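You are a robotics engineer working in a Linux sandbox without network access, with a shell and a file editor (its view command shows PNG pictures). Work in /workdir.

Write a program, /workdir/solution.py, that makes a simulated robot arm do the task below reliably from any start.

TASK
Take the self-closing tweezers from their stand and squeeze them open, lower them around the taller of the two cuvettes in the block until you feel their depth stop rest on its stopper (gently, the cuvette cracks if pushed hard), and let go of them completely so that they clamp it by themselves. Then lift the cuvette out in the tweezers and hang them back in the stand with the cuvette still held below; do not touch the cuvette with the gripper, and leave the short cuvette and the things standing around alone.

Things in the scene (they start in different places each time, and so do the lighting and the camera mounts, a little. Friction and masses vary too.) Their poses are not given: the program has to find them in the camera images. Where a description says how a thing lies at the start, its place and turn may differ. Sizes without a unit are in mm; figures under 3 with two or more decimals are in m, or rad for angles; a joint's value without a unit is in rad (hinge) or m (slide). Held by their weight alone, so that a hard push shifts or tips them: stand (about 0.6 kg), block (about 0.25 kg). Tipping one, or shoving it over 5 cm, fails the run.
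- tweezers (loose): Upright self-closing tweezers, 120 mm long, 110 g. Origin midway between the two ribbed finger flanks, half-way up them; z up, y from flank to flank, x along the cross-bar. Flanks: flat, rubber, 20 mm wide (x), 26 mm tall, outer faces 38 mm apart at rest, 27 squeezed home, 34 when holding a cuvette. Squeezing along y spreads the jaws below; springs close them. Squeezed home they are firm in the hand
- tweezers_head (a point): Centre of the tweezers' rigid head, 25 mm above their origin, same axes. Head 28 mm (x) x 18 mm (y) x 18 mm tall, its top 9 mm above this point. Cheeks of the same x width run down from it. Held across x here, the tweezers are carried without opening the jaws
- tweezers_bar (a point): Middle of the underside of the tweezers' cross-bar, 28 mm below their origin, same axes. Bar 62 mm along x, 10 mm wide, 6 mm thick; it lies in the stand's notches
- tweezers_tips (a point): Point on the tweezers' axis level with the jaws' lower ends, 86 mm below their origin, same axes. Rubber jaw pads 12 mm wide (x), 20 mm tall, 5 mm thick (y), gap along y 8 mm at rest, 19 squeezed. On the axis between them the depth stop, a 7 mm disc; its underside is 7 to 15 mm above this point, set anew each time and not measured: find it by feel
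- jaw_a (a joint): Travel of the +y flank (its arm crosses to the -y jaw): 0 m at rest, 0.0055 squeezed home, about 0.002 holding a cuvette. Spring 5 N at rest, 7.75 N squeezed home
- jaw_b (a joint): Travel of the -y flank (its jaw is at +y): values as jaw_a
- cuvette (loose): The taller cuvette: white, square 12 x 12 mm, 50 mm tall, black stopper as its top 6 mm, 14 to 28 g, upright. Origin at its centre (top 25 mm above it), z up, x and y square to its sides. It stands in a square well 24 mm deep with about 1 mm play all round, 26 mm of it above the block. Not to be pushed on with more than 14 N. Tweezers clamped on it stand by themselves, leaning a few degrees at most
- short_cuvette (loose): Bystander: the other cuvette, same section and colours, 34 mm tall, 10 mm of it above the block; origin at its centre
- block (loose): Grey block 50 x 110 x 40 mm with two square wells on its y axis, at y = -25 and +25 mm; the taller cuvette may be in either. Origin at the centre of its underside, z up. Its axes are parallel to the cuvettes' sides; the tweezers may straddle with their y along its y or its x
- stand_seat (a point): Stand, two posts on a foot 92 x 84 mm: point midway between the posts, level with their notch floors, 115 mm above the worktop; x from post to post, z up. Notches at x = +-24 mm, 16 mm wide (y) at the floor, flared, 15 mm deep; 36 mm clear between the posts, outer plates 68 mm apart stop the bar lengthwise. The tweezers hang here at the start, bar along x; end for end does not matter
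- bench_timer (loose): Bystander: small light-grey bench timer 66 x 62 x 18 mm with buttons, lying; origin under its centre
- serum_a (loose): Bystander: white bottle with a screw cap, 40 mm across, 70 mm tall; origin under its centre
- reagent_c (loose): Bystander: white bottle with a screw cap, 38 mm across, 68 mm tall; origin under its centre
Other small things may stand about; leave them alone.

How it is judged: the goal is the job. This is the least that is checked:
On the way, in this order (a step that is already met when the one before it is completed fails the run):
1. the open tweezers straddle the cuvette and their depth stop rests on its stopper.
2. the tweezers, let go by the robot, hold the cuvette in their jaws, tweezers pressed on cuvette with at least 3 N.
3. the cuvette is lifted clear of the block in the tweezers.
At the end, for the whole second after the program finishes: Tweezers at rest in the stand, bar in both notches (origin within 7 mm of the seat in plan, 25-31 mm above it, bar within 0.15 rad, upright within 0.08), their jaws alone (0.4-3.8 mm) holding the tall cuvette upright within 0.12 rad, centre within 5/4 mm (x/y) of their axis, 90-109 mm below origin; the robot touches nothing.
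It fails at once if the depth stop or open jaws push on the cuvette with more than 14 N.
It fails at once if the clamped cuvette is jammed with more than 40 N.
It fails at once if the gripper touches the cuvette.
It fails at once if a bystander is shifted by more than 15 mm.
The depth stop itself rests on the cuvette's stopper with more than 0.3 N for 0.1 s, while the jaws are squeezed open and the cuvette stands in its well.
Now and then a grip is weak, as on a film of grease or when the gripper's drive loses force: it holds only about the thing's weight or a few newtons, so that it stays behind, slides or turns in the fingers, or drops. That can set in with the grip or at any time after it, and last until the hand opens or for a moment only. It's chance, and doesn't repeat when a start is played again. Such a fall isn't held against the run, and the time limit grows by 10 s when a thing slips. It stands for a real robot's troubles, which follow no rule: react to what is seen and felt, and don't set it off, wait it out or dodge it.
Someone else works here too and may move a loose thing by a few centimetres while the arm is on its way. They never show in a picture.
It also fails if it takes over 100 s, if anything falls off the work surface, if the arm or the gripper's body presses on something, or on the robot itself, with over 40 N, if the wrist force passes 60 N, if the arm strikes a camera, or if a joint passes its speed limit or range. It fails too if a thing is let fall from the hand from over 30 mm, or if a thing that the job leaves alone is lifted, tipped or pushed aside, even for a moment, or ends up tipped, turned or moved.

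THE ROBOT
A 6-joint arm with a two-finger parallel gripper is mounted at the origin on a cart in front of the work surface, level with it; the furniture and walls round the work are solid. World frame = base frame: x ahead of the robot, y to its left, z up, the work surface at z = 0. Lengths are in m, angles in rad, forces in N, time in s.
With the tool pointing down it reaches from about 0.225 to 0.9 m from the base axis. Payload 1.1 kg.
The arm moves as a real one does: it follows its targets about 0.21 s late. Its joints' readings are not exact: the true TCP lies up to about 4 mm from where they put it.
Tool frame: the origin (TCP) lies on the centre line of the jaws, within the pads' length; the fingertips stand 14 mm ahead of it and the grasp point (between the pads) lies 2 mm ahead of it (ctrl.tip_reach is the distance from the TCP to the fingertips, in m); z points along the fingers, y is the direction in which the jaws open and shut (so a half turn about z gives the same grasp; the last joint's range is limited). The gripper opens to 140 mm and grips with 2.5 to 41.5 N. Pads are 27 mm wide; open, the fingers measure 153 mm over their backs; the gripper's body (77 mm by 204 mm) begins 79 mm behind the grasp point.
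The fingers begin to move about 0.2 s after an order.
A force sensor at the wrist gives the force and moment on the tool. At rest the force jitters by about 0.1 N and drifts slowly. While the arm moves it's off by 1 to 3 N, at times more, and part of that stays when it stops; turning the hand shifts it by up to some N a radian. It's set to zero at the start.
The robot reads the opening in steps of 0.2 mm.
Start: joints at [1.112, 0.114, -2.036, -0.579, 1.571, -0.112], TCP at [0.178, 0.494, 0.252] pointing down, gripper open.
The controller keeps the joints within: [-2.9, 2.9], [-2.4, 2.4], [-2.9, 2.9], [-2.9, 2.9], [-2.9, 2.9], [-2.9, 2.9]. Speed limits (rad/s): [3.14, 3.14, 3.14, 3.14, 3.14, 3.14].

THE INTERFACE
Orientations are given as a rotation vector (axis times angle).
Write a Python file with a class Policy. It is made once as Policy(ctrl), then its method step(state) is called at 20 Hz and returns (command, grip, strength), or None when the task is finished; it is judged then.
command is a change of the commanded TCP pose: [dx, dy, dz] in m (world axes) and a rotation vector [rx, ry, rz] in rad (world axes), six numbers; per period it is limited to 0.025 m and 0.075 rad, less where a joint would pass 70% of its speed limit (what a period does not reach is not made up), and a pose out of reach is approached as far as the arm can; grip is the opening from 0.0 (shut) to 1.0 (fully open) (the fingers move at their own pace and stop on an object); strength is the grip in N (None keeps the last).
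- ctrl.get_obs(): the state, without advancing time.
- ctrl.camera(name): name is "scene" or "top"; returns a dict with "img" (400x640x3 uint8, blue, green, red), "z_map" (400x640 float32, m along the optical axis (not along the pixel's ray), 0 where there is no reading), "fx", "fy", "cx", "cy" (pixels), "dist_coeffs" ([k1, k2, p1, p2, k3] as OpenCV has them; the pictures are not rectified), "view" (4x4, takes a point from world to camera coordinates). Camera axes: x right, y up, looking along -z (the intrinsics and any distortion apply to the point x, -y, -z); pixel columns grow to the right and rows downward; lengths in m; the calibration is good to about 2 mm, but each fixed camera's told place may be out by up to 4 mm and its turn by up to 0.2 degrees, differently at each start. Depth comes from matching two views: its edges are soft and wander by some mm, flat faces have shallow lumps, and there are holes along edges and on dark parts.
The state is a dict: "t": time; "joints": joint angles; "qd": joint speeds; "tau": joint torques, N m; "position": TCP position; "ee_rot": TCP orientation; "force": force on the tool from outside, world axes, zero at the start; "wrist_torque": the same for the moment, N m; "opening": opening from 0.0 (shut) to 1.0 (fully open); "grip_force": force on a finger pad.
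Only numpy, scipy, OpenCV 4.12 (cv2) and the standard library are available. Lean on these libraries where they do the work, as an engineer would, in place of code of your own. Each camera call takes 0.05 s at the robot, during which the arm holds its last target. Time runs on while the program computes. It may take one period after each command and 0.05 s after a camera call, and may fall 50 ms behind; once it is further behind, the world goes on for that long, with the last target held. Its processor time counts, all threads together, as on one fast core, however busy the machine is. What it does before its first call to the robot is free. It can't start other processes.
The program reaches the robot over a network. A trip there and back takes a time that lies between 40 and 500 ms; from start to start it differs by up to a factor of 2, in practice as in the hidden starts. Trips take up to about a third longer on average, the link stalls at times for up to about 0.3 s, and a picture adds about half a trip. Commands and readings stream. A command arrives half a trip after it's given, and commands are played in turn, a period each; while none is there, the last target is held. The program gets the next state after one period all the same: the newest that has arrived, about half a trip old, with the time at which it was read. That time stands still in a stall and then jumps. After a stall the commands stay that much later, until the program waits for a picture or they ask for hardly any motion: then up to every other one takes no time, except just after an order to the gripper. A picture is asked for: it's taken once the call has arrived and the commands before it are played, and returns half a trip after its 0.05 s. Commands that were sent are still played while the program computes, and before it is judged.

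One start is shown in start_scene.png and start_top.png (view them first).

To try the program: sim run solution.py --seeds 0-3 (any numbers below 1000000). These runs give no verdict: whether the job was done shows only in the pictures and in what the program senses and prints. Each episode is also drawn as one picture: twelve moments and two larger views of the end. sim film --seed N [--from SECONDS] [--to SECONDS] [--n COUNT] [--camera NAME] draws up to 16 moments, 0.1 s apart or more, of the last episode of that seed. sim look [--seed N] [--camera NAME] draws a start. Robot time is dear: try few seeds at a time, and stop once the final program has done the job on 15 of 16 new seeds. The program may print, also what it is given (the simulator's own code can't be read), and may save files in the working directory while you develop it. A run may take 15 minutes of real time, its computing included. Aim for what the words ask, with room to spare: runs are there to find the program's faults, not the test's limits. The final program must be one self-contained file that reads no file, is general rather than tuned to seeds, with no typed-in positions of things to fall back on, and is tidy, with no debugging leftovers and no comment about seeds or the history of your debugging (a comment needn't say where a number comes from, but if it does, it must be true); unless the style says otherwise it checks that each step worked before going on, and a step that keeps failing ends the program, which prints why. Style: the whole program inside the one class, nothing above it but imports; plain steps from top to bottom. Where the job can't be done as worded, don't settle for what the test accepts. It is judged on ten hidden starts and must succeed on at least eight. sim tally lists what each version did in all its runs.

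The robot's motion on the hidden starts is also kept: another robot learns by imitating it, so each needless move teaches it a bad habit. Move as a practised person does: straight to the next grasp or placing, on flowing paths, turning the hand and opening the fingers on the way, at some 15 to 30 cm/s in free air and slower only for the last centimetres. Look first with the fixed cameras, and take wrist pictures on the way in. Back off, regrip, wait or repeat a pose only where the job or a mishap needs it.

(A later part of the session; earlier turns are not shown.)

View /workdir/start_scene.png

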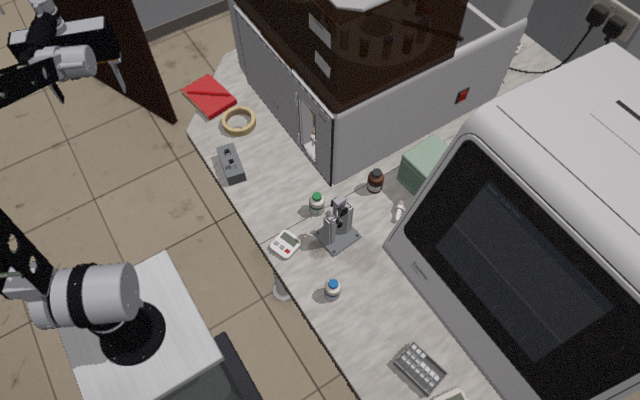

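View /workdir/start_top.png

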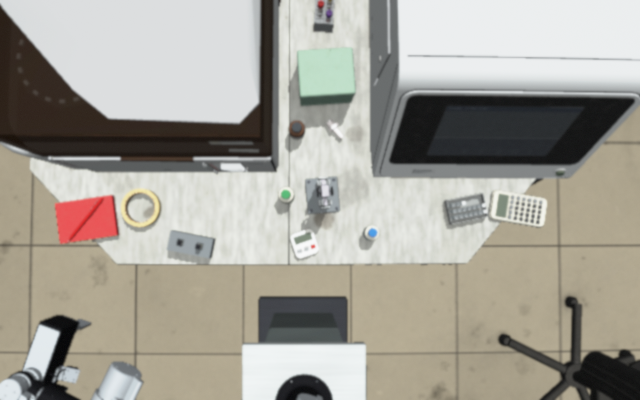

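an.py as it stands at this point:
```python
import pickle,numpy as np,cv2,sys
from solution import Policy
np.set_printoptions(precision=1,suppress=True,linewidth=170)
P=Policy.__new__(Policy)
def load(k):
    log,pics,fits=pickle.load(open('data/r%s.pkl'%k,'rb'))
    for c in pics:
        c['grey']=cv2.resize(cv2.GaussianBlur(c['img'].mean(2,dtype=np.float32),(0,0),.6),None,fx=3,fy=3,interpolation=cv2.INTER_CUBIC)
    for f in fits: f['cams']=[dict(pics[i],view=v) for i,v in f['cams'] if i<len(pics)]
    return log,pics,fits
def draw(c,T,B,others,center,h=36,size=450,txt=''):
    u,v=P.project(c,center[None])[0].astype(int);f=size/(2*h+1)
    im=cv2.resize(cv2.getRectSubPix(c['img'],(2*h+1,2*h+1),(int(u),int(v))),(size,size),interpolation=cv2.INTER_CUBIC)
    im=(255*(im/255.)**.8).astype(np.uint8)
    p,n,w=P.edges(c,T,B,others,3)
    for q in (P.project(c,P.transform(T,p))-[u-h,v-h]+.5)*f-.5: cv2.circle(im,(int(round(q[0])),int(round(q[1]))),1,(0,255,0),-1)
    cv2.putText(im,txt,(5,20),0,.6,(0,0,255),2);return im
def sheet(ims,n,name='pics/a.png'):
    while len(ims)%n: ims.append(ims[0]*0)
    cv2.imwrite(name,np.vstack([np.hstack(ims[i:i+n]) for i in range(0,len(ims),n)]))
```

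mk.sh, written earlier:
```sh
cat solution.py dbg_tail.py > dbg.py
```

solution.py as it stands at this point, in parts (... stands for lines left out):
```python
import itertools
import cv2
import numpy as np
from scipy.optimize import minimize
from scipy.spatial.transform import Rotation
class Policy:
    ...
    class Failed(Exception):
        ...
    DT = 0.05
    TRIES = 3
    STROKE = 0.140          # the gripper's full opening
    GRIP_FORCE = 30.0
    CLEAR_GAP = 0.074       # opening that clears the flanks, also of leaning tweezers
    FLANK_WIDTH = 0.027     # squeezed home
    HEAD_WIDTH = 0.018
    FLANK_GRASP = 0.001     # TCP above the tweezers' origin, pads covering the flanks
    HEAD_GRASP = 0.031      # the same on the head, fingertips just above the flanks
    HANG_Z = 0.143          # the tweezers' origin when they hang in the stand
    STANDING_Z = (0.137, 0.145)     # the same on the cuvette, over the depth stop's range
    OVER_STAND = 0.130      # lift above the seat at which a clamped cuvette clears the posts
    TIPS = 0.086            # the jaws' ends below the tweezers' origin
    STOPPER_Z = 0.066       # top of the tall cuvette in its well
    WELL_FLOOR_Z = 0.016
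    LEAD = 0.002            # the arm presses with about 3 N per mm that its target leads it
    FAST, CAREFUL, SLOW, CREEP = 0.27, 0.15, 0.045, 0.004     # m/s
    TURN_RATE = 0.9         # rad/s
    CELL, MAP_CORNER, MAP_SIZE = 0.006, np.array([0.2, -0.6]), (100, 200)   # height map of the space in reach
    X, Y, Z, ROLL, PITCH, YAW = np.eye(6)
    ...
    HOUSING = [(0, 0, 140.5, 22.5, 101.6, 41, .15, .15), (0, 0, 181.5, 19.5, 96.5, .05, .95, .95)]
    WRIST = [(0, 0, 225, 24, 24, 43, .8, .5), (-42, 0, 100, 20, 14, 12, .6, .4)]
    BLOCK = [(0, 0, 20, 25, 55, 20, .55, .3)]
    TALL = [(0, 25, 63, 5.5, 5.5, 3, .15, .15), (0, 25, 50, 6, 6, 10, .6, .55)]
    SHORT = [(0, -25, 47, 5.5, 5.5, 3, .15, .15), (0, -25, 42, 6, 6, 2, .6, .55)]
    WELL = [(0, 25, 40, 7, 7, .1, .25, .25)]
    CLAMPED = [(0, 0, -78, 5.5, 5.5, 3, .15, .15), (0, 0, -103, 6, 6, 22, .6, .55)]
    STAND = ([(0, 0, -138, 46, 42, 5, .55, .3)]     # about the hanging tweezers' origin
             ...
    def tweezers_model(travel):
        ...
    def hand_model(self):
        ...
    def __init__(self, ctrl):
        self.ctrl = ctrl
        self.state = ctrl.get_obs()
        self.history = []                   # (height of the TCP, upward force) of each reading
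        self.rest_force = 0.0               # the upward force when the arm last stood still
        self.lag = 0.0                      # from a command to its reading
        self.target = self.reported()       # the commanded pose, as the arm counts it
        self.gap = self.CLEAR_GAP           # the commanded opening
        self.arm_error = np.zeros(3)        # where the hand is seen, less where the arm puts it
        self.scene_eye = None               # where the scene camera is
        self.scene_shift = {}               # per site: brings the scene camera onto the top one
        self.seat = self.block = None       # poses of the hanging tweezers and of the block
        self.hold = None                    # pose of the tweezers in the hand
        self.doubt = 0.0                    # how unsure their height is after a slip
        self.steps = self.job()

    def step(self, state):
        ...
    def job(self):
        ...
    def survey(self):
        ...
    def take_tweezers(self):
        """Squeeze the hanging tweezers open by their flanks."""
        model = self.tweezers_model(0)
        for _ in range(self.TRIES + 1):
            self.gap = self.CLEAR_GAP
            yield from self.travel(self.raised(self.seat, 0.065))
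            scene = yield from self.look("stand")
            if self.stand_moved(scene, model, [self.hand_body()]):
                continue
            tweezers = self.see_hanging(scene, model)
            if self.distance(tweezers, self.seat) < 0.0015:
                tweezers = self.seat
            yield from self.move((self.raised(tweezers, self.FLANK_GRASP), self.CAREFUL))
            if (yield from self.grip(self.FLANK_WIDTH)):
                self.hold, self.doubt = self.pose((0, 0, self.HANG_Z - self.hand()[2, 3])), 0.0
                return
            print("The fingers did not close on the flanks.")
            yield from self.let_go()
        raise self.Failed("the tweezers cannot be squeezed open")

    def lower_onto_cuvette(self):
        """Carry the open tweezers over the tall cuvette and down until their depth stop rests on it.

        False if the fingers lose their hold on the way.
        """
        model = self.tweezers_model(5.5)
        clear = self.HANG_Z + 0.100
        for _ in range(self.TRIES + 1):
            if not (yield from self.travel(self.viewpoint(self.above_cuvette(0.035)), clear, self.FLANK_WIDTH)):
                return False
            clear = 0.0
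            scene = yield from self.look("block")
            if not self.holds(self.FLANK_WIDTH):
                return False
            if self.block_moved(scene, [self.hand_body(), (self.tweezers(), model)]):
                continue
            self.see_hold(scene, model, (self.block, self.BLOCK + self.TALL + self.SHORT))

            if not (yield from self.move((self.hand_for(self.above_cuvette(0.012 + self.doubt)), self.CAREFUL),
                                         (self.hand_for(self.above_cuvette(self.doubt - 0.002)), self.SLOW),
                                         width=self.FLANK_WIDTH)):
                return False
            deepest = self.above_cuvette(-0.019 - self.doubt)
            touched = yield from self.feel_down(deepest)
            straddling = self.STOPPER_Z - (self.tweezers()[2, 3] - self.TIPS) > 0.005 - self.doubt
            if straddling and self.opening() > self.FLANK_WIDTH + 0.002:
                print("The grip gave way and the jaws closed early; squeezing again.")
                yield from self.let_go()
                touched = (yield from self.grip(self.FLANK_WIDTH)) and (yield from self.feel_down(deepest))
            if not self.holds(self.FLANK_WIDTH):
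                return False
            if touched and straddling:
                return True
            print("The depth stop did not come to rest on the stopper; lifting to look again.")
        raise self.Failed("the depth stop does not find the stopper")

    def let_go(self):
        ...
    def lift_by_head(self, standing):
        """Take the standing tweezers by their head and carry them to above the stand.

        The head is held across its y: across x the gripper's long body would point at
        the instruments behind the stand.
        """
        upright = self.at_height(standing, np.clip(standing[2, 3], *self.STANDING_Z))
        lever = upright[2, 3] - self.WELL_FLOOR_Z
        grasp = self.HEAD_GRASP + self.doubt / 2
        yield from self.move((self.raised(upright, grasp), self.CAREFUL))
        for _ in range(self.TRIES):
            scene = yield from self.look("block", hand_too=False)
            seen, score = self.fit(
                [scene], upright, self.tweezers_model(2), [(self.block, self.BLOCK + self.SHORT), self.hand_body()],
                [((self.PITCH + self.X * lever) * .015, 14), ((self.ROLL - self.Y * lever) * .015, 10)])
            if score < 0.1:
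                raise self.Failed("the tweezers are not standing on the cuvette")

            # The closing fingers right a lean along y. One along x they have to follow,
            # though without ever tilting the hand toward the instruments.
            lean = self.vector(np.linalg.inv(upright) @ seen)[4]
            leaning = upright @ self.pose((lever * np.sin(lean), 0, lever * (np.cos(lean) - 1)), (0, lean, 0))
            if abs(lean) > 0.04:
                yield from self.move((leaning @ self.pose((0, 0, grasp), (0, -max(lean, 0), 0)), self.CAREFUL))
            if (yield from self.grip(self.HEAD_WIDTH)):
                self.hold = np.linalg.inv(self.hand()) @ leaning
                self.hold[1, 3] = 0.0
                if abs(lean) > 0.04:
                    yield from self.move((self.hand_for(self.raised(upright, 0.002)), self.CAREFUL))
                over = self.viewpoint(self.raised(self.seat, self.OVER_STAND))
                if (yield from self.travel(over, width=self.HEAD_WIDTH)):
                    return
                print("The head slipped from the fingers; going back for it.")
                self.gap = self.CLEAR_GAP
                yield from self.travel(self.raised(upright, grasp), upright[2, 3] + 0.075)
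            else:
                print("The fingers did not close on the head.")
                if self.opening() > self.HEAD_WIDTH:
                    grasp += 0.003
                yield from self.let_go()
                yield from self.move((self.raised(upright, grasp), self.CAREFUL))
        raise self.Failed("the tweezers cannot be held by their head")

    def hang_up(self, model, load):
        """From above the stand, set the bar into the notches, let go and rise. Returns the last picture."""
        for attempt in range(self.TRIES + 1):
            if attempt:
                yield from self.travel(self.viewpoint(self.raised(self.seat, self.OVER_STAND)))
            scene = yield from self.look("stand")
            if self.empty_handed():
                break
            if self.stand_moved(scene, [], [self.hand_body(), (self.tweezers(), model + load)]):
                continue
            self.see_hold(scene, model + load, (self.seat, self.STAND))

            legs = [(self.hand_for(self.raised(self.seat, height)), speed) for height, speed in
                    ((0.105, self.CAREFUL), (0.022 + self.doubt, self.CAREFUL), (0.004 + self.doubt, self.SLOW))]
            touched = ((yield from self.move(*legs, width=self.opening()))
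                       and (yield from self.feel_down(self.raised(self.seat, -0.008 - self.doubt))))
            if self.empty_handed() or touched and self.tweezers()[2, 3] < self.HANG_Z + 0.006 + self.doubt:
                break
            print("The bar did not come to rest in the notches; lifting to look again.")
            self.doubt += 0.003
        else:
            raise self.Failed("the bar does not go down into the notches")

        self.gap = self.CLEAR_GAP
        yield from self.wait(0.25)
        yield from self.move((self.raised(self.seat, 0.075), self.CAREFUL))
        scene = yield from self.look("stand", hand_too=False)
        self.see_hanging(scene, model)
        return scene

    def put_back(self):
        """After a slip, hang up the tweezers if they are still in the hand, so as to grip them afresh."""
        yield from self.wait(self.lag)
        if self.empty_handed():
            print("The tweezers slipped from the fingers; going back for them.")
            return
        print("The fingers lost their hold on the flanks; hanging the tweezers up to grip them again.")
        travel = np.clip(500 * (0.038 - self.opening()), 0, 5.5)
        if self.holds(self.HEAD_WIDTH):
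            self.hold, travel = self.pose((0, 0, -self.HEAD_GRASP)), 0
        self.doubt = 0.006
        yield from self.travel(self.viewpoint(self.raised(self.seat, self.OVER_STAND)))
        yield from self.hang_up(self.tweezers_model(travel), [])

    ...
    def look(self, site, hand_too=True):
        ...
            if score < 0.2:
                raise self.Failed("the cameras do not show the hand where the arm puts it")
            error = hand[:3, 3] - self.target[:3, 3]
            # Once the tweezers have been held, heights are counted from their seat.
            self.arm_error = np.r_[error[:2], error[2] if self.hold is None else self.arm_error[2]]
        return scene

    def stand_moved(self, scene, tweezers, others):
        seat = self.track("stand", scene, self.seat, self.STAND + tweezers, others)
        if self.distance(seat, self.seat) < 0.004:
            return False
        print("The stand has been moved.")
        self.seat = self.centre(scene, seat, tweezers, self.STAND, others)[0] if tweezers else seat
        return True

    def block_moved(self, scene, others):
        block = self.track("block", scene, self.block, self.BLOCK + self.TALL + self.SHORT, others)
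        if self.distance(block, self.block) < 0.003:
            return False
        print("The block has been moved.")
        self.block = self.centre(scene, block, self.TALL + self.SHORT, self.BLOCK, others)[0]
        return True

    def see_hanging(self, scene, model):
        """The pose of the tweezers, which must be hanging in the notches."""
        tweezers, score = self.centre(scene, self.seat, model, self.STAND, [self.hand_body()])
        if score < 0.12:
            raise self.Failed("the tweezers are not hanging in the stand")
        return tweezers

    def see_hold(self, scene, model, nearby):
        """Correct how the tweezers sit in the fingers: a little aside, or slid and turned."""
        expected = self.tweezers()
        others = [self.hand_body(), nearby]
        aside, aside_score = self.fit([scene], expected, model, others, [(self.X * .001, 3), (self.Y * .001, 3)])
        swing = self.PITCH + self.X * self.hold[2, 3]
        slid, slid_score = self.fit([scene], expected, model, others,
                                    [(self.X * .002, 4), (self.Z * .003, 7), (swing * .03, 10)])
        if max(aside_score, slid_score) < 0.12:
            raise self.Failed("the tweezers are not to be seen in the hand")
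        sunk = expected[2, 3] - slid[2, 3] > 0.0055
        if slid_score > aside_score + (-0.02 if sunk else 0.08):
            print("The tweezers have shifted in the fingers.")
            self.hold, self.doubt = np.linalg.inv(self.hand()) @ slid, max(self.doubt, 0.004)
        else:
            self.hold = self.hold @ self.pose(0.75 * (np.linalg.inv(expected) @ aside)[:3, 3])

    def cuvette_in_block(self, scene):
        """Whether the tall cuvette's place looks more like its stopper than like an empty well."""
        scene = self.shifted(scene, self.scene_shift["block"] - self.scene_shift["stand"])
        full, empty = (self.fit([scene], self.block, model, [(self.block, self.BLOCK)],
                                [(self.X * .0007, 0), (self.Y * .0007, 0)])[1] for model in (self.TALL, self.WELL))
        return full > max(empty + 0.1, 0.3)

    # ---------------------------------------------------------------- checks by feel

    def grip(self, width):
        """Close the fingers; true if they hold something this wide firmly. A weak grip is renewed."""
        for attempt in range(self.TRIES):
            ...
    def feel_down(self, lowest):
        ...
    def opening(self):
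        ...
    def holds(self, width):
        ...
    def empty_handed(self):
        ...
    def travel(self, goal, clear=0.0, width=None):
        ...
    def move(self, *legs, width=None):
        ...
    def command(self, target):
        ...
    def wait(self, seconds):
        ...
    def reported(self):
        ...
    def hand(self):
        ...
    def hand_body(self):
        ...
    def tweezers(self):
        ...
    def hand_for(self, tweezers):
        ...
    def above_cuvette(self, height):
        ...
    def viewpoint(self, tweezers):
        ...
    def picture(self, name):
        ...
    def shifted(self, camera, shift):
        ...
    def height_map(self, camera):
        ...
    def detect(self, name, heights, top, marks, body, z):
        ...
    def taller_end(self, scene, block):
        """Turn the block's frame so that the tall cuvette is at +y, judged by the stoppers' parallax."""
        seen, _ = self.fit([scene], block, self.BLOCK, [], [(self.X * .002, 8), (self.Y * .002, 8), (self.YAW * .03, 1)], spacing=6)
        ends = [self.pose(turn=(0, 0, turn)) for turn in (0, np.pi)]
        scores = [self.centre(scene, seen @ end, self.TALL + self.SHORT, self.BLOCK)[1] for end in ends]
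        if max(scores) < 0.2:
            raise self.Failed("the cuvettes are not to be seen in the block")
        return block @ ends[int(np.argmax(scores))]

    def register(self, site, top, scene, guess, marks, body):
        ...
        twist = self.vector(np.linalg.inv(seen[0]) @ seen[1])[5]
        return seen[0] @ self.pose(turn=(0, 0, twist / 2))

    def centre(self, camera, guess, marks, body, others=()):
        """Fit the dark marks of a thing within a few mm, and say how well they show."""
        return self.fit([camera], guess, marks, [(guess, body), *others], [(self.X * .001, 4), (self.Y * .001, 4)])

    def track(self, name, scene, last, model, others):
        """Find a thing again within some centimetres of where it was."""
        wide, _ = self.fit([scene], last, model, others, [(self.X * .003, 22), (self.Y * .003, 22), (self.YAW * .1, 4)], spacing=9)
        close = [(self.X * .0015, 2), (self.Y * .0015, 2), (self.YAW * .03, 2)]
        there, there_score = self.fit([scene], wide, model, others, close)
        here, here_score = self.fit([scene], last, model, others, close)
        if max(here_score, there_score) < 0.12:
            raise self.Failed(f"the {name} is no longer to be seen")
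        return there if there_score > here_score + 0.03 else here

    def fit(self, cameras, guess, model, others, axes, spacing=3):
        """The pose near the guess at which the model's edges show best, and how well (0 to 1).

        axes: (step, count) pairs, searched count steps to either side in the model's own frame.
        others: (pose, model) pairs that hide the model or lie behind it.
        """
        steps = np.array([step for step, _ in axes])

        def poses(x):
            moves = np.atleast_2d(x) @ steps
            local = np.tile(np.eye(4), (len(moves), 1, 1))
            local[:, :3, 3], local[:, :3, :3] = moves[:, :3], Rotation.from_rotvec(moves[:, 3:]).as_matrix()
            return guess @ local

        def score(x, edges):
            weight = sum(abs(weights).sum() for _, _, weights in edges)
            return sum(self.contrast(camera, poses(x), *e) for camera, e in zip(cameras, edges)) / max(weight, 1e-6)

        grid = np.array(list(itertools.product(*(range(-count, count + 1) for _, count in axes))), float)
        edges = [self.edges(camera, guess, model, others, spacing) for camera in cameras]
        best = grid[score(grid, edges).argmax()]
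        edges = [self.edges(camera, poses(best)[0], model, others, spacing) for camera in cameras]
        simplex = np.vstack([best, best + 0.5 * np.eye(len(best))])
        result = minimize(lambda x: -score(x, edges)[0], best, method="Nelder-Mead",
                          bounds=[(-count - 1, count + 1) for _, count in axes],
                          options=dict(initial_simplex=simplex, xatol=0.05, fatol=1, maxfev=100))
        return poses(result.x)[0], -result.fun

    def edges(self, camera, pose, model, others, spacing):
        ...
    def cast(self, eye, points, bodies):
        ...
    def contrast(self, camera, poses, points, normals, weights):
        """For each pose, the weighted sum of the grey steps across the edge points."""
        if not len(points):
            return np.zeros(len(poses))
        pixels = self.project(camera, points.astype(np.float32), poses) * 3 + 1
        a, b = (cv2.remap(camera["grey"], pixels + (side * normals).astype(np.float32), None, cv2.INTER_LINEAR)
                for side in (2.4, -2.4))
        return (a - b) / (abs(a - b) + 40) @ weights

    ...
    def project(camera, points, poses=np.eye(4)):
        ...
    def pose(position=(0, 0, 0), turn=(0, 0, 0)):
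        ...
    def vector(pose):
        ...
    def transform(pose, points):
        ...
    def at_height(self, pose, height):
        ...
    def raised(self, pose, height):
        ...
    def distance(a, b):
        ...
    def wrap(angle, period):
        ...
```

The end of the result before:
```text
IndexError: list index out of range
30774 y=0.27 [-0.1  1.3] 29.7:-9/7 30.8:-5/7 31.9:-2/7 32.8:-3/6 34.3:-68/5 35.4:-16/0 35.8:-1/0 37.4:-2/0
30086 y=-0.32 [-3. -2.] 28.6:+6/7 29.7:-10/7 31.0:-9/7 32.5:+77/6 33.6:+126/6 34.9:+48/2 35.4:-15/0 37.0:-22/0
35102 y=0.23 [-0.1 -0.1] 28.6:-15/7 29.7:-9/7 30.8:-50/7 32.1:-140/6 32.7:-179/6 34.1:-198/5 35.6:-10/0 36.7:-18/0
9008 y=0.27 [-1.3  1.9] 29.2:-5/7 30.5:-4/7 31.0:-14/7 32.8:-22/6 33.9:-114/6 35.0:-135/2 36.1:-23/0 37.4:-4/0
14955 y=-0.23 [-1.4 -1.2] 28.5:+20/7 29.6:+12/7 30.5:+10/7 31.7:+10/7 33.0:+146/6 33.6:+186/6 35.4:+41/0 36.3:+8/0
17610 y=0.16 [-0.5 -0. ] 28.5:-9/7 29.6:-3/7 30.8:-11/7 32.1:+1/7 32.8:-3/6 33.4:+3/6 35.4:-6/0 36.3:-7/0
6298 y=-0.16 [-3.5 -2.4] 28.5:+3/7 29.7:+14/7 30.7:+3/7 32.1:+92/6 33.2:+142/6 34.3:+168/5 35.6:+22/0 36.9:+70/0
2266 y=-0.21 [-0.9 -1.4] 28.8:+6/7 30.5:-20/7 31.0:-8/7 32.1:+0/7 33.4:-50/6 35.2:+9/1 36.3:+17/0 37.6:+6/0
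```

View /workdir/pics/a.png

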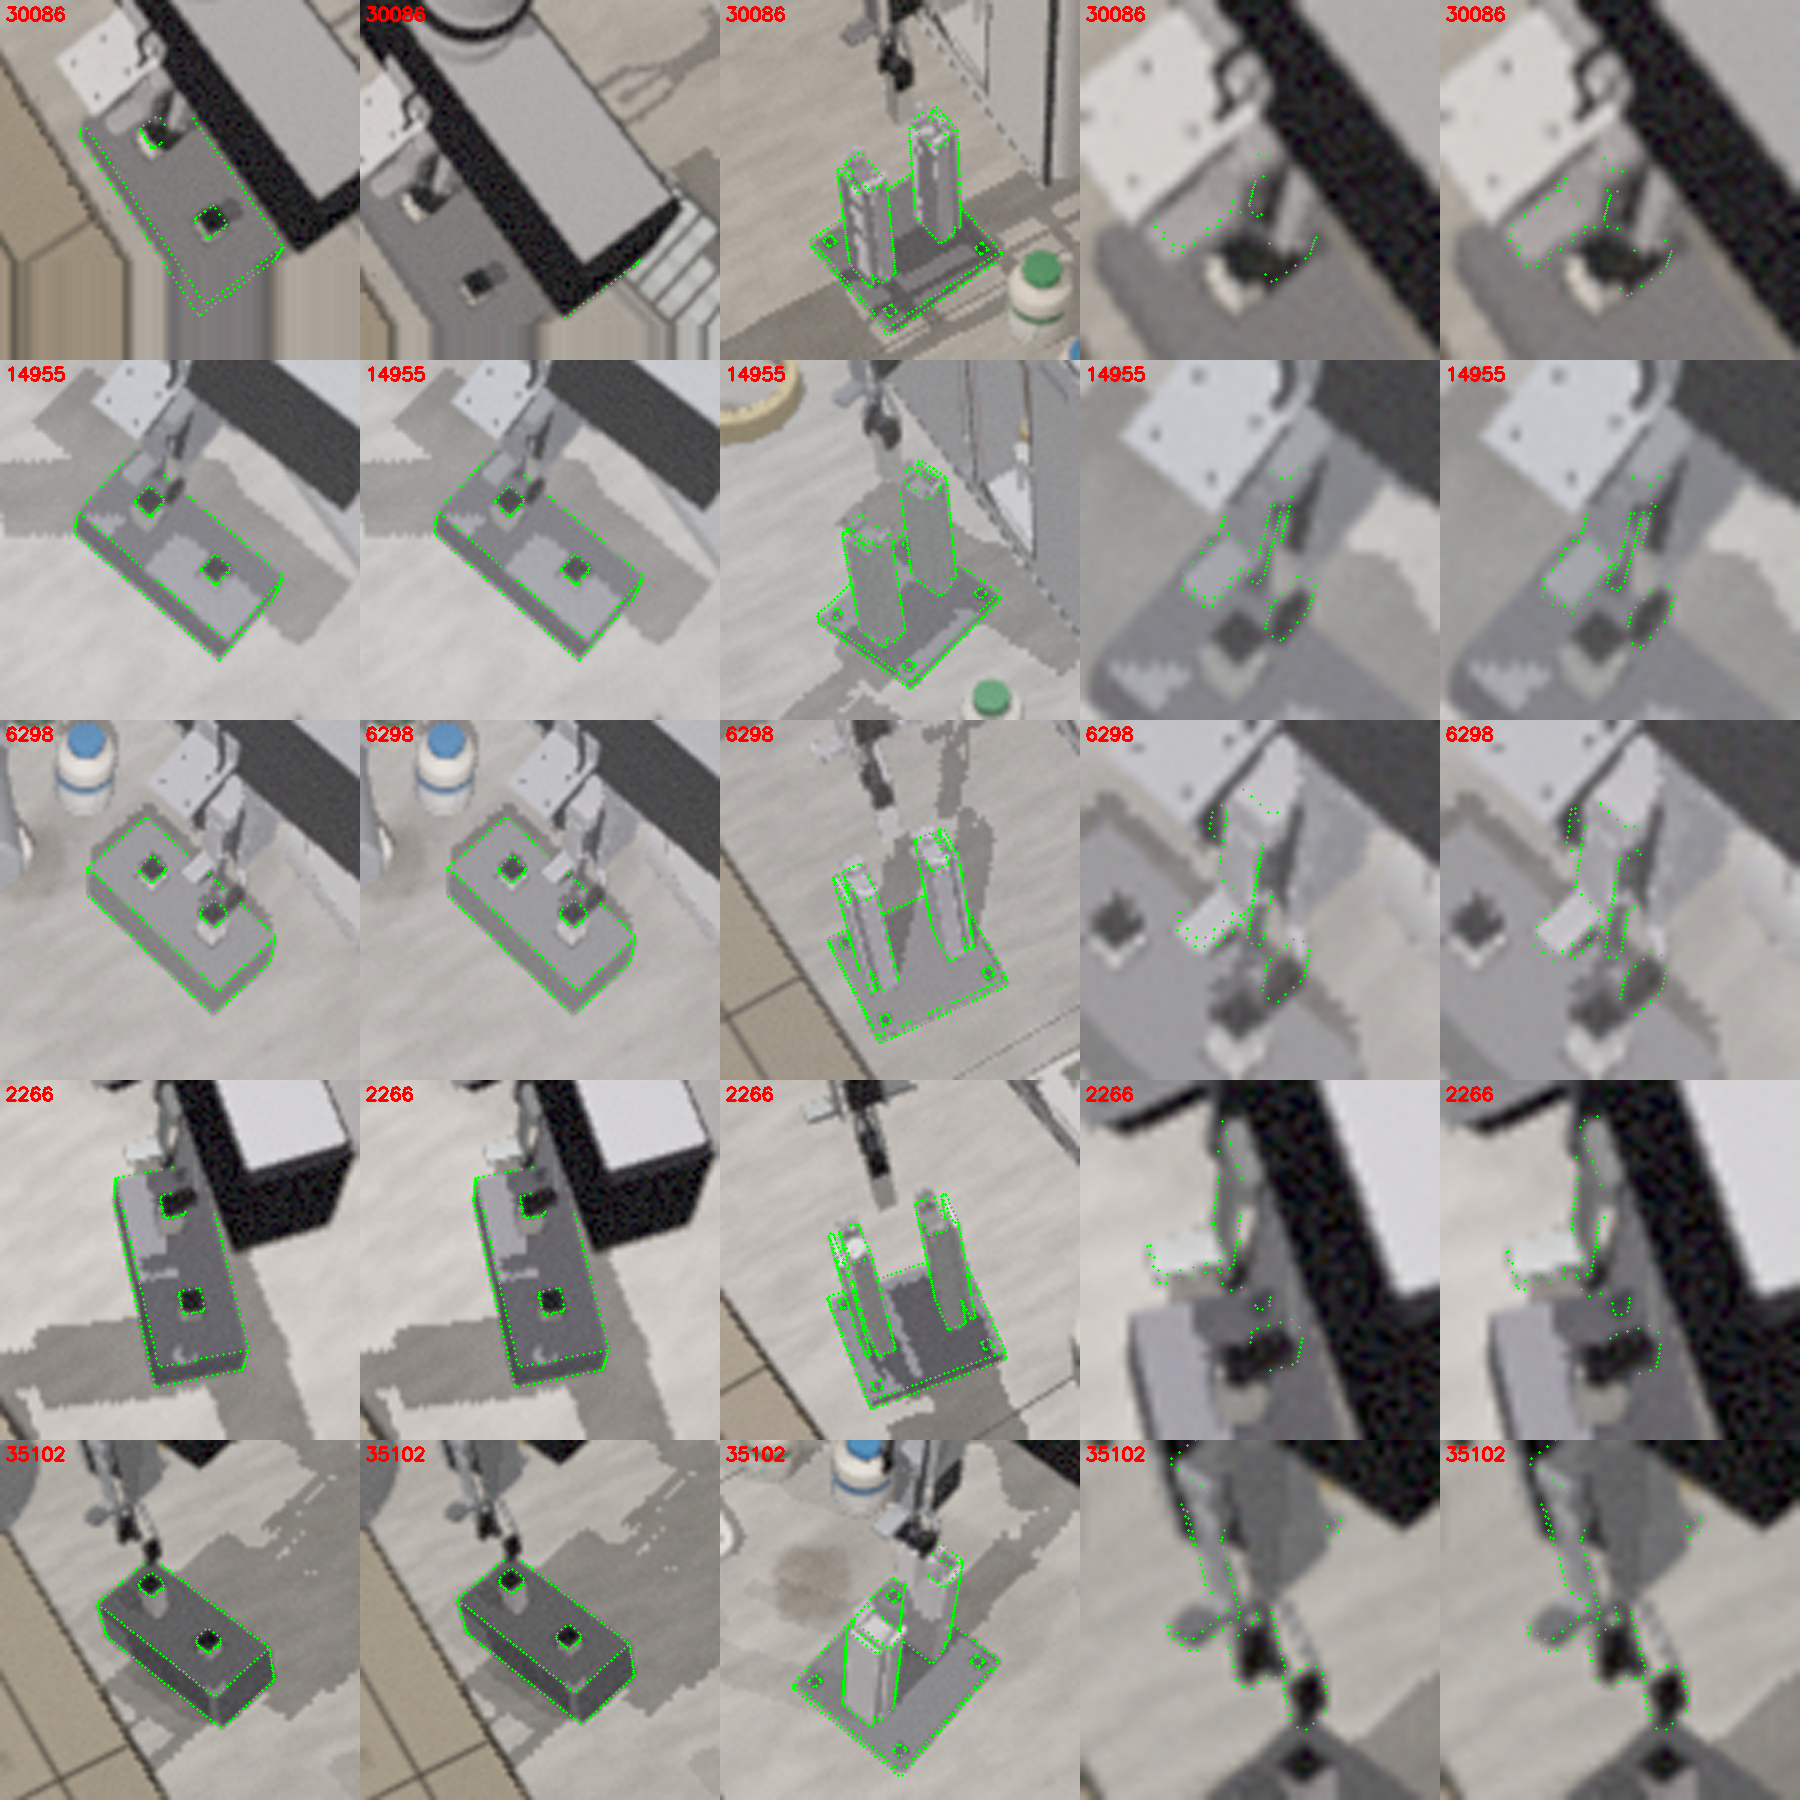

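```bash
cd /workdir; python3 - <<'E'
s=open('solution.py').read()
a=s.index('    def track(self'); b=s.index('    def fit(self')
s=s[:a]+'''    def track(self, name, scene, last, model, others):
        """Find a thing again within some centimetres of where it was, with the hand blanked out."""
        box = np.array(self.HOUSING[0]) / 1000
        corners = box[:3] + (box[3:6] + 0.003) * np.array(list(itertools.product((-1, 1), repeat=3)))
        outline = cv2.convexHull((self.project(scene, corners, self.hand()) * 3 + 1).astype(np.int32))
        scene = dict(scene, grey=cv2.fillConvexPoly(scene["grey"].copy(), outline, np.nan))

        wide, _ = self.fit([scene], last, model, [],
                           [(self.X * .003, 22), (self.Y * .003, 22), (self.YAW * .1, 4)], spacing=8)
        close = [(self.X * .0015, 2), (self.Y * .0015, 2), (self.YAW * .03, 2)]
        there, there_score = self.fit([scene], wide, model, [], close)
        here, here_score = self.fit([scene], last, model, [], close)
        if max(here_score, there_score) < 0.06:
            raise self.Failed(f"the {name} is no longer to be seen")
        return there if there_score > 1.2 * here_score else here

'''+s[b:]
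s=s.replace('''        a, b = (cv2.remap(camera["grey"], pixels + (side * normals).astype(np.float32), None, cv2.INTER_LINEAR)
                for side in (2.4, -2.4))
        return (a - b) / (abs(a - b) + 40) @ weights''','''        a, b = (cv2.remap(camera["grey"], pixels + (side * normals).astype(np.float32), None, cv2.INTER_LINEAR,
                          borderValue=np.nan) for side in (2.4, -2.4))
        return np.nan_to_num((a - b) / (abs(a - b) + 40)) @ weights''')
open('solution.py','w').write(s)
E
cat > trk.py <<'E'
from an import *
import glob,time
rng=np.random.default_rng(0);bad=0;n=0
for fn in sorted(glob.glob('data/r*.pkl')):
    k=fn[6:-4];log,pics,fits=load(k)
    t=[f for f in fits if f['by']=='track'][2::3]
    if k=='30086': t=[t[0]]+t[3:]
    for f in t:
        H=f['others'][0][0] if f['others'] else None
        if H is None: H=[g for g in fits if g['by']=='look' and g['cams'][-1]['id']<=f['cams'][0]['id']][-1]['res'][0]
        P.hand=lambda:H;T=f['res'][0];c=f['cams'][0];o=[]
        sc=[];fit0=Policy.fit
        def fit(*a,**kw): r=fit0(P,*a,**kw);sc.append(r[1]);return r
        P.fit=fit
        for j in range(4):
            a=rng.uniform(0,6.28);d=rng.uniform(.015,.05)*(j>0)
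            G=T@P.pose((d*np.cos(a),d*np.sin(a),0),(0,0,rng.uniform(-.25,.25)*(j>0)))
            if j==3: G=T@P.pose((0,0,0),(0,0,0))@P.pose((-.0,.16*-np.sign(T[1,3])*np.sign(T[1,1]),0))
            t0=time.process_time()
            try: r=P.track('x',c,G,f['model'],f['others']);e=P.vector(np.linalg.inv(T)@r)
            except Policy.Failed: e=np.ones(6)
            err=np.linalg.norm(e[:2])*1e3
            if j<3: n+=1;bad+=err>2.5;o.append('%s%.1f/%.3f (%.2f %.2f)'%('!!' if err>2.5 else '',err,e[5],sc[-2],sc[-1]))
            else: o.append('absent %.2f'%max(sc[-2:]))
        print(k,len(f['model']),*o,'%.2f'%(time.process_time()-t0))
print(bad,n)
E
OMP_NUM_THREADS=1 OPENBLAS_NUM_THREADS=1 python3 trk.py
```

```text
14955 19 0.1/-0.001 (0.20 0.20) 0.1/-0.002 (0.20 0.03) 0.1/-0.002 (0.20 0.03) absent 0.08 0.20
14955 5 0.0/-0.001 (0.40 0.40) 0.1/-0.001 (0.40 0.05) 0.0/-0.001 (0.40 0.04) absent 0.08 0.08
14955 9 0.1/-0.000 (0.19 0.19) 0.1/-0.001 (0.19 0.05) 0.1/-0.001 (0.19 0.03) absent 0.10 0.14
17610 19 0.1/-0.003 (0.23 0.23) 0.1/-0.001 (0.23 0.04) 0.1/-0.003 (0.23 0.05) absent 0.07 0.22
17610 5 0.3/-0.002 (0.48 0.48) 0.4/-0.003 (0.48 0.15) 0.4/-0.002 (0.48 0.05) absent 0.18 0.08
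17610 9 0.1/0.002 (0.25 0.25) 0.0/0.003 (0.25 0.06) 0.0/0.002 (0.25 0.05) absent 0.10 0.16
2266 19 0.2/-0.001 (0.23 0.23) 0.2/0.002 (0.23 0.05) 0.2/0.001 (0.23 0.04) absent 0.07 0.23
2266 5 0.2/-0.002 (0.38 0.38) 0.2/-0.004 (0.38 0.08) 0.2/-0.003 (0.38 0.04) absent 0.12 0.07
2266 9 0.0/-0.000 (0.22 0.22) 0.1/-0.000 (0.22 0.06) 0.1/-0.001 (0.22 0.04) absent 0.11 0.16
30086 19 0.0/0.000 (0.20 0.20) 0.0/-0.000 (0.20 0.07) 0.0/0.001 (0.20 0.03) absent 0.05 0.21
30086 5 0.2/-0.013 (0.22 0.22) 0.2/-0.014 (0.22 0.11) 0.2/-0.013 (0.22 0.03) absent 0.20 0.07
30086 9 0.1/0.001 (0.14 0.14) 0.1/-0.000 (0.14 0.01) 0.1/0.002 (0.14 0.04) absent 0.08 0.14
30774 19 0.1/0.001 (0.21 0.21) 0.1/0.001 (0.21 0.04) 0.1/0.002 (0.21 0.04) absent 0.07 0.19
30774 5 0.1/0.001 (0.38 0.38) 0.1/-0.001 (0.38 0.06) 0.0/-0.000 (0.38 0.19) absent 0.23 0.08
30774 9 0.1/0.001 (0.21 0.21) 0.0/-0.000 (0.21 0.06) 0.1/0.001 (0.21 0.03) absent 0.10 0.15
35102 19 0.1/-0.001 (0.20 0.20) 0.1/0.000 (0.20 0.04) 0.1/0.000 (0.20 0.02) absent 0.07 0.21
35102 5 0.0/0.002 (0.42 0.42) 0.0/-0.000 (0.42 0.13) 0.0/0.001 (0.42 0.06) absent 0.15 0.07
35102 9 0.2/0.002 (0.14 0.14) 0.2/0.003 (0.14 0.02) 0.1/0.003 (0.14 0.02) absent 0.07 0.15
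6298 19 0.0/0.001 (0.13 0.13) 0.1/0.004 (0.13 0.01) 0.0/0.001 (0.13 0.03) absent 0.07 0.22
6298 5 0.1/-0.004 (0.27 0.27) 0.1/-0.003 (0.27 0.06) 0.1/-0.002 (0.27 0.03) absent 0.12 0.08
6298 9 0.1/0.001 (0.10 0.10) 0.0/-0.001 (0.10 0.05) 0.1/-0.002 (0.10 0.00) absent 0.06 0.15
9008 19 0.1/-0.003 (0.19 0.19) 0.3/0.000 (0.19 0.01) 0.1/-0.005 (0.19 0.04) absent 0.05 0.19
9008 5 0.1/0.001 (0.45 0.45) 0.1/0.001 (0.45 0.02) 0.1/0.001 (0.45 0.13) absent 0.10 0.07
9008 9 0.1/0.000 (0.24 0.24) 0.1/0.000 (0.24 0.03) 0.1/-0.000 (0.24 0.02) absent 0.07 0.16
0 72
```

```bash
cd /workdir; python3 - <<'E'
s=open('solution.py').read()
def rep(a,b):
    global s
    assert a in s,a
    s=s.replace(a,b)
a=s.index('    def see_hold(self'); b=s.index('    def cuvette_in_block')
s=s[:a]+'''    def see_hold(self, scene, model, nearby):
        """Correct how the tweezers sit in the fingers: a little aside, or slid and turned.

        To one camera a short slide looks like a shift toward it. So a shift is believed only
        up to a limit, and a slide that is merely possible makes the next descent start to feel earlier.
        """
        self.hold[1, 3] = 0.0
        expected = self.tweezers()
        others = [self.hand_body(), nearby]
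        aside, aside_score = self.fit([scene], expected, model, others, [(self.X * .001, 3), (self.Y * .001, 2)])
        swing = self.PITCH + self.X * self.hold[2, 3]
        slid, slid_score = self.fit([scene], expected, model, others,
                                    [(self.X * .002, 4), (self.Z * .003, 7), (swing * .03, 10)])
        if max(aside_score, slid_score) < 0.12:
            raise self.Failed("the tweezers are not to be seen in the hand")
        sunk = expected[2, 3] - slid[2, 3]
        if slid_score > aside_score + (-0.02 if self.slipped and abs(sunk) > 0.004 else 0.05):
            print("The tweezers have shifted in the fingers.")
            self.hold, self.doubt = np.linalg.inv(self.hand()) @ slid, 0.004
        else:
            shift = np.clip(0.8 * (np.linalg.inv(expected) @ aside)[:3, 3], -self.TRUSTED_SHIFT, self.TRUSTED_SHIFT)
            self.hold, self.doubt = self.hold @ self.pose(shift), max(sunk - 0.004, 0.003 * self.slipped)

'''+s[b:]
rep('''        self.doubt = 0.0                    # how unsure their height is after a slip
''','''        self.slipped = False                # whether the present grip has been felt to slip
        self.doubt = 0.0                    # by how much the tweezers' height may be off
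''')
rep('''    LEAD = ''','''    TRUSTED_SHIFT = np.array([0.003, 0.002, 0.0])   # of the tweezers in the hand, by one picture
    LEAD = ''')
rep('''self.hold, self.doubt = self.pose((0, 0, self.HANG_Z - self.hand()[2, 3])), 0.0''','''self.hold, self.slipped = self.pose((0, 0, self.HANG_Z - self.hand()[2, 3])), False''')
rep('''self.HEAD_GRASP + self.doubt / 2''','self.HEAD_GRASP')
rep('''                self.hold = np.linalg.inv(self.hand()) @ leaning
                self.hold[1, 3] = 0.0
''','''                self.hold, self.slipped = np.linalg.inv(self.hand()) @ leaning, False
''')
rep('''            self.doubt += 0.003
''','''            self.slipped = True
''')
rep('''rest on the stopper; lifting to look again.")
''','''rest on the stopper; lifting to look again.")
            self.slipped = True
''')
rep('''        self.doubt = 0.006
''','''        self.slipped = True
''')
rep('model, [self.hand_body()]):','model):')
rep('self.stand_moved(scene, [], [self.hand_body(), (self.tweezers(), model + load)])','self.stand_moved(scene, [])')
rep('''def stand_moved(self, scene, tweezers, others):
        seat = self.track("stand", scene, self.seat, self.STAND + tweezers, others)''','''def stand_moved(self, scene, tweezers):
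        seat = self.track("stand", scene, self.seat, self.STAND + tweezers)''')
rep('tweezers, self.STAND, others)[0] if','tweezers, self.STAND, [self.hand_body()])[0] if')
rep('self.TALL + self.SHORT, others)\n','self.TALL + self.SHORT)\n')
rep('def track(self, name, scene, last, model, others)','def track(self, name, scene, last, model)')
rep('if max(scores) < 0.2:','if max(scores) < 0.12:')
open('solution.py','w').write(s)
E
cat > fault_tail.py <<'E'

_D = Policy
class Policy(_D):
    PLAN = FAULTS
    def __init__(s, ctrl):
        s.mode=None;s.ph=None;s.n=0;s.done=set();s.weak=False
        super().__init__(ctrl)
    def survey(s):
        super().survey()
        s.mode=s.PLAN['%d'%abs(s.pics[0]['view'][0,3]*1e6)];print('FAULT',s.mode)
        if 'moved' in s.mode:
            s.seat=s.seat@s.pose((-.02,.025,0),(0,0,.15));s.block=s.pose((-.02,-.025,0))@s.block@s.pose(turn=(0,0,-.15))
    def lower_onto_cuvette(s):
        s.ph,s.n='flank',0
        r=yield from super().lower_onto_cuvette();s.ph=None;return r
    def travel(s,goal,clear=0.,width=None):
        if width==s.HEAD_WIDTH:
            s.ph,s.n='head',0
            if 'moved' in s.mode and 'm' not in s.done:
                s.done.add('m');s.seat=s.seat@s.pose((-.02,-.025,0),(0,0,-.1));goal=s.viewpoint(s.raised(s.seat,s.OVER_STAND))
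        return (yield from super().travel(goal,clear,width))
    def feel_down(s,low):
        if s.ph=='flank': s.ph,s.n='feel',0
        return (yield from super().feel_down(low))
    def step(s,st):
        r=super().step(st)
        if r is None or not s.mode: return r
        c,g,f=r;s.n+=1
        if s.gap>.03: s.weak=False;s.loose=0
        for m in s.mode:
            if type(m) is tuple and m not in s.done and s.ph==m[1] and s.n==m[2]:
                s.done.add(m);print('%.1f inject'%st['t'],m)
                if m[0]=='weak': s.weak=True
                if m[0]=='loose': s.loose=m[3];s.lg=m[4]
        if s.weak: f=3.0
        if s.loose>0: s.loose-=1;g=s.lg/140
        return c,g,f
E
sh mk.sh; (cat dbg.py; cat <<'E'
FAULTS={'2266':['moved'],'17610':[('weak','flank',25),('loose','head',1,22,21)],'6298':[('loose','flank',1,22,42)],'35102':[('weak','feel',15)],'14955':[]}
E
cat fault_tail.py) > flt.py; sim run flt.py --seeds 122,110,117,132 | grep -v -e drawn -e genexpr
```

```text
seed 122: ran (36.99 s, 1.95 s of it while the program computed)
  peaks (forces smoothed over 0.04 s; joint_speed as a share of its limit): {'wrist_N': 7.42, 'joint_speed': 0.2}
  printed:
    0.0 survey [438.7 125.5 143.0 | 0.000 0.000 -0.231] [470.7 -235.5 0.0 | 0.000 0.000 -0.436] (-3.7 -2.8 0.0) (-3.8 -2.7 0.0) 0.6542
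    FAULT ['moved']
    4.5 track stand (-2.9 0.2 -2.5) 0.02314 0.2356 [16.3 -27.3 0.0 | 0.000 0.000 -0.145]
    The stand has been moved.
    6.9 track stand (-2.6 0.0 -2.6) 0.242 0.2423 [-0.0 -0.1 0.0 | 0.000 0.000 0.004]
    6.9 see_hanging 0.3576 [0.2 0.7 0.0 | 0.000 0.000 0.000]
    13.0 track block (-2.4 -1.3 -2.6) 0.1126 0.3485 [3.1 32.2 0.0 | 0.000 0.000 0.146]
    The block has been moved.
    14.9 track block (-2.8 -1.7 -2.6) 0.3818 0.3819 [-0.1 -0.5 0.0 | 0.000 0.000 0.000]
    14.9 see_hold 0.3645 [-0.7 -0.7 -0.0 | 0.000 -0.000 0.000]
    14.9 see_hold 0.3709 [-0.1 -0.0 -2.0 | -0.000 0.014 0.000]
    20.2 feel 1 140.3 6.936
    22.5 lift_by_head 0.3147 [1.1 -0.1 0.0 | 0.000 0.009 0.000]
    27.1 track stand (-3.0 -1.3 -2.6) 0.0408 0.2384 [17.4 26.7 0.0 | 0.000 0.000 0.103]
    The stand has been moved.
    29.3 track stand (-2.6 -0.4 -2.6) 0.2206 0.2207 [-0.1 0.2 0.0 | 0.000 0.000 0.006]
    29.3 see_hold 0.4769 [-0.9 0.5 0.0 | -0.000 0.000 0.000]
    29.3 see_hold 0.479 [-0.9 0.0 0.5 | -0.000 0.001 0.000]
    33.9 feel 1 143.1 8.344
    35.6 see_hanging 0.3535 [0.2 0.2 0.0 | 0.000 0.000 -0.000]
    Done: the tweezers hang in the stand and hold the tall cuvette.
    key 2266
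seed 110: ran (54.83 s, 1.62 s of it while the program computed)
  peaks (forces smoothed over 0.04 s; joint_speed as a share of its limit): {'wrist_N': 7.38, 'joint_speed': 0.23}
  printed:
    0.0 survey [441.7 -74.2 143.0 | 0.000 0.000 0.014] [427.9 180.4 0.0 | -0.000 -0.000 -3.034] (-6.7 -0.4 0.0) (-7.2 0.0 0.0) 0.7583
    FAULT [('weak', 'flank', 25), ('loose', 'head', 1, 22, 21)]
    5.6 track stand (-4.6 -0.0 -3.1) 0.2286 0.2277 [-0.1 -0.2 0.0 | 0.000 0.000 -0.015]
    5.6 see_hanging 0.3512 [0.3 0.0 0.0 | 0.000 0.000 -0.000]
    8.8 inject ('weak', 'flank', 25)
    The fingers lost their hold on the flanks; hanging the tweezers up to grip them again.
    13.1 track stand (-4.4 0.8 -3.1) 0.2462 0.2467 [-0.5 -0.2 0.0 | 0.000 0.000 -0.011]
    13.1 see_hold 0.2079 [-2.2 -3.0 -0.0 | -0.000 -0.000 -0.000]
    13.1 see_hold 0.3773 [0.1 -0.0 -13.5 | -0.000 0.008 -0.000]
    The tweezers have shifted in the fingers.
    20.6 feel 1 137.3 7.45
    22.5 see_hanging 0.3408 [-0.6 -2.5 0.0 | 0.000 0.000 -0.000]
    24.5 track stand (-4.4 -0.1 -3.1) 0.2261 0.2237 [-0.3 -0.9 0.0 | 0.000 0.000 -0.015]
    24.5 see_hanging 0.3331 [-0.6 -2.5 0.0 | 0.000 0.000 -0.000]
    30.1 track block (-5.0 0.2 -3.1) 0.4772 0.4773 [-0.2 -0.2 0.0 | 0.000 0.000 0.003]
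    30.1 see_hold 0.4548 [-1.6 0.0 -0.0 | 0.000 -0.000 -0.000]
    30.1 see_hold 0.455 [-1.7 0.0 0.0 | 0.000 -0.002 0.000]
    36.4 feel 1 138.2 7.905
    38.7 lift_by_head 0.3747 [0.7 -0.2 0.0 | 0.001 0.006 -0.000]
    39.5 inject ('loose', 'head', 1, 22, 21)
    The head slipped from the fingers; going back for it.
    42.0 lift_by_head 0.3747 [-0.0 -0.3 0.0 | 0.003 -0.000 0.000]
    46.5 track stand (-4.4 0.9 -3.1) 0.2406 0.242 [-0.7 -0.2 0.0 | 0.000 0.000 -0.011]
    46.5 see_hold 0.3546 [-0.8 -2.4 0.0 | 0.000 0.000 0.000]
    46.5 see_hold 0.3606 [0.4 0.0 -4.8 | -0.000 -0.007 0.000]
    51.6 feel 1 143 8.889
    53.4 see_hanging 0.312 [0.9 -0.9 0.0 | 0.000 0.000 -0.000]
    Done: the tweezers hang in the stand and hold the tall cuvette.
    key 17610
seed 117: ran (37.72 s, 1.51 s of it while the program computed)
  peaks (forces smoothed over 0.04 s; joint_speed as a share of its limit): {'wrist_N': 6.15, 'joint_speed': 0.25}
  printed:
    0.0 survey [416.5 127.9 143.0 | 0.000 0.000 -0.103] [522.2 -139.3 0.0 | -0.000 -0.000 -2.981] (3.9 5.0 0.0) (2.4 2.6 0.0) 0.5666
    FAULT [('loose', 'flank', 1, 22, 42)]
    4.2 track stand (-1.1 2.4 1.8) 0.1325 0.1329 [-0.3 1.4 0.0 | 0.000 0.000 0.018]
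    4.2 see_hanging 0.259 [0.0 1.4 0.0 | 0.000 0.000 -0.000]
    6.3 inject ('loose', 'flank', 1, 22, 42)
    The fingers lost their hold on the flanks; hanging the tweezers up to grip them again.
    11.3 see_hanging 0.2494 [-0.8 2.4 0.0 | 0.000 0.000 -0.000]
    12.8 track stand (-0.8 2.3 1.8) 0.1301 0.1317 [-0.9 1.8 0.0 | 0.000 0.000 0.022]
    12.8 see_hanging 0.2548 [-0.8 2.2 0.0 | 0.000 0.000 -0.000]
    18.4 track block (0.0 2.5 1.8) 0.2717 0.2717 [0.7 0.3 0.0 | 0.000 0.000 0.009]
    18.4 see_hold 0.284 [-2.9 -3.0 0.0 | -0.000 0.000 0.000]
    18.4 see_hold 0.2935 [0.8 -0.0 -10.0 | 0.000 -0.009 -0.000]
    24.0 feel 1 143.7 7.548
    26.2 lift_by_head 0.3035 [0.0 -0.1 0.0 | 0.001 0.000 0.000]
    30.4 track stand (-1.0 2.2 1.8) 0.1005 0.1005 [0.0 0.9 0.0 | 0.000 0.000 0.009]
    30.4 see_hold 0.2987 [2.6 1.8 0.0 | 0.000 0.000 0.000]
    30.4 see_hold 0.3006 [1.7 -0.0 2.3 | 0.000 -0.022 0.000]
    34.5 feel 1 142.9 8.011
    36.3 see_hanging 0.2644 [0.5 0.8 0.0 | 0.000 0.000 -0.000]
    Done: the tweezers hang in the stand and hold the tall cuvette.
    key 6298
seed 132: ran (68.65 s, 1.94 s of it while the program computed)
  peaks (forces smoothed over 0.04 s; joint_speed as a share of its limit): {'wrist_N': 5.37, 'joint_speed': 0.23}
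  printed:
    0.0 survey [487.0 -134.0 143.0 | 0.000 0.000 0.309] [417.1 204.7 0.0 | 0.000 0.000 0.313] (3.2 -1.9 0.0) (1.9 -5.1 0.0) 0.5875
    FAULT [('weak', 'feel', 15)]
    5.3 track stand (4.5 -2.5 0.4) 0.2021 0.1998 [-0.2 0.1 0.0 | 0.000 0.000 0.007]
    5.3 see_hanging 0.3441 [0.0 0.0 0.0 | 0.000 0.000 0.000]
    11.1 track block (3.0 -3.3 0.4) 0.4192 0.4193 [-0.6 -1.4 0.0 | 0.000 0.000 -0.008]
    11.1 see_hold 0.3438 [-0.0 -0.1 0.0 | -0.000 -0.000 0.000]
    11.1 see_hold 0.3518 [-0.3 -0.0 -0.0 | 0.000 -0.015 0.000]
    12.9 inject ('weak', 'feel', 15)
    14.0 feel 1 148.2 3.743
    The fingers lost their hold on the flanks; hanging the tweezers up to grip them again.
    18.3 track stand (4.2 -2.6 0.4) 0.1466 0.1438 [-0.6 0.1 0.0 | 0.000 0.000 0.002]
    18.3 see_hold 0.378 [0.2 -1.0 0.0 | -0.000 0.000 0.000]
    18.3 see_hold 0.3765 [1.6 0.0 -3.5 | 0.000 -0.007 0.000]
    23.4 feel 1 143.1 7.228
    25.2 see_hanging 0.3426 [0.1 -0.4 0.0 | 0.000 0.000 0.000]
    26.9 track stand (4.5 -2.9 0.4) 0.2016 0.2021 [0.1 -0.7 0.0 | 0.000 0.000 -0.024]
    26.9 see_hanging 0.3241 [-0.0 -0.3 0.0 | 0.000 0.000 0.000]
    32.6 track block (3.0 -3.3 0.4) 0.3792 0.3793 [-0.7 -1.5 0.0 | 0.000 0.000 -0.009]
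    32.6 see_hold 0.3511 [-0.1 0.2 0.0 | 0.000 -0.000 0.000]
    32.6 see_hold 0.3581 [-0.4 -0.0 0.7 | 0.000 -0.015 0.000]
    39.1 feel 0 133.3 0.7118
    The depth stop did not come to rest on the stopper; lifting to look again.
    41.1 track block (2.8 -3.4 0.4) 0.3826 0.3827 [-0.6 -1.7 0.0 | 0.000 0.000 -0.008]
    41.1 see_hold 0.3422 [0.2 0.2 0.0 | -0.000 -0.000 -0.000]
    41.1 see_hold 0.3497 [-0.5 0.0 0.9 | -0.000 -0.016 0.000]
    48.5 feel 0 130.5 0.3141
    The depth stop did not come to rest on the stopper; lifting to look again.
    50.4 track block (2.8 -3.4 0.4) 0.38 0.3801 [-0.6 -1.7 0.0 | 0.000 0.000 -0.009]
    50.4 see_hold 0.3491 [0.0 0.4 0.0 | 0.000 0.000 -0.000]
    50.4 see_hold 0.3572 [-0.7 0.0 0.9 | -0.000 -0.017 -0.000]
    57.9 feel 0 130.3 0.6509
    The depth stop did not come to rest on the stopper; lifting to look again.
    59.8 track block (2.8 -3.4 0.4) 0.3819 0.3821 [-0.6 -1.6 0.0 | 0.000 0.000 -0.008]
    59.8 see_hold 0.3501 [0.1 0.2 0.0 | 0.000 0.000 0.000]
    59.8 see_hold 0.3573 [-0.6 -0.0 0.7 | 0.000 -0.016 -0.000]
    67.1 feel 0 130.5 0.9819
    The depth stop did not come to rest on the stopper; lifting to look again.
    Stopped: the depth stop does not find the stopper
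    key 35102
4 run
```

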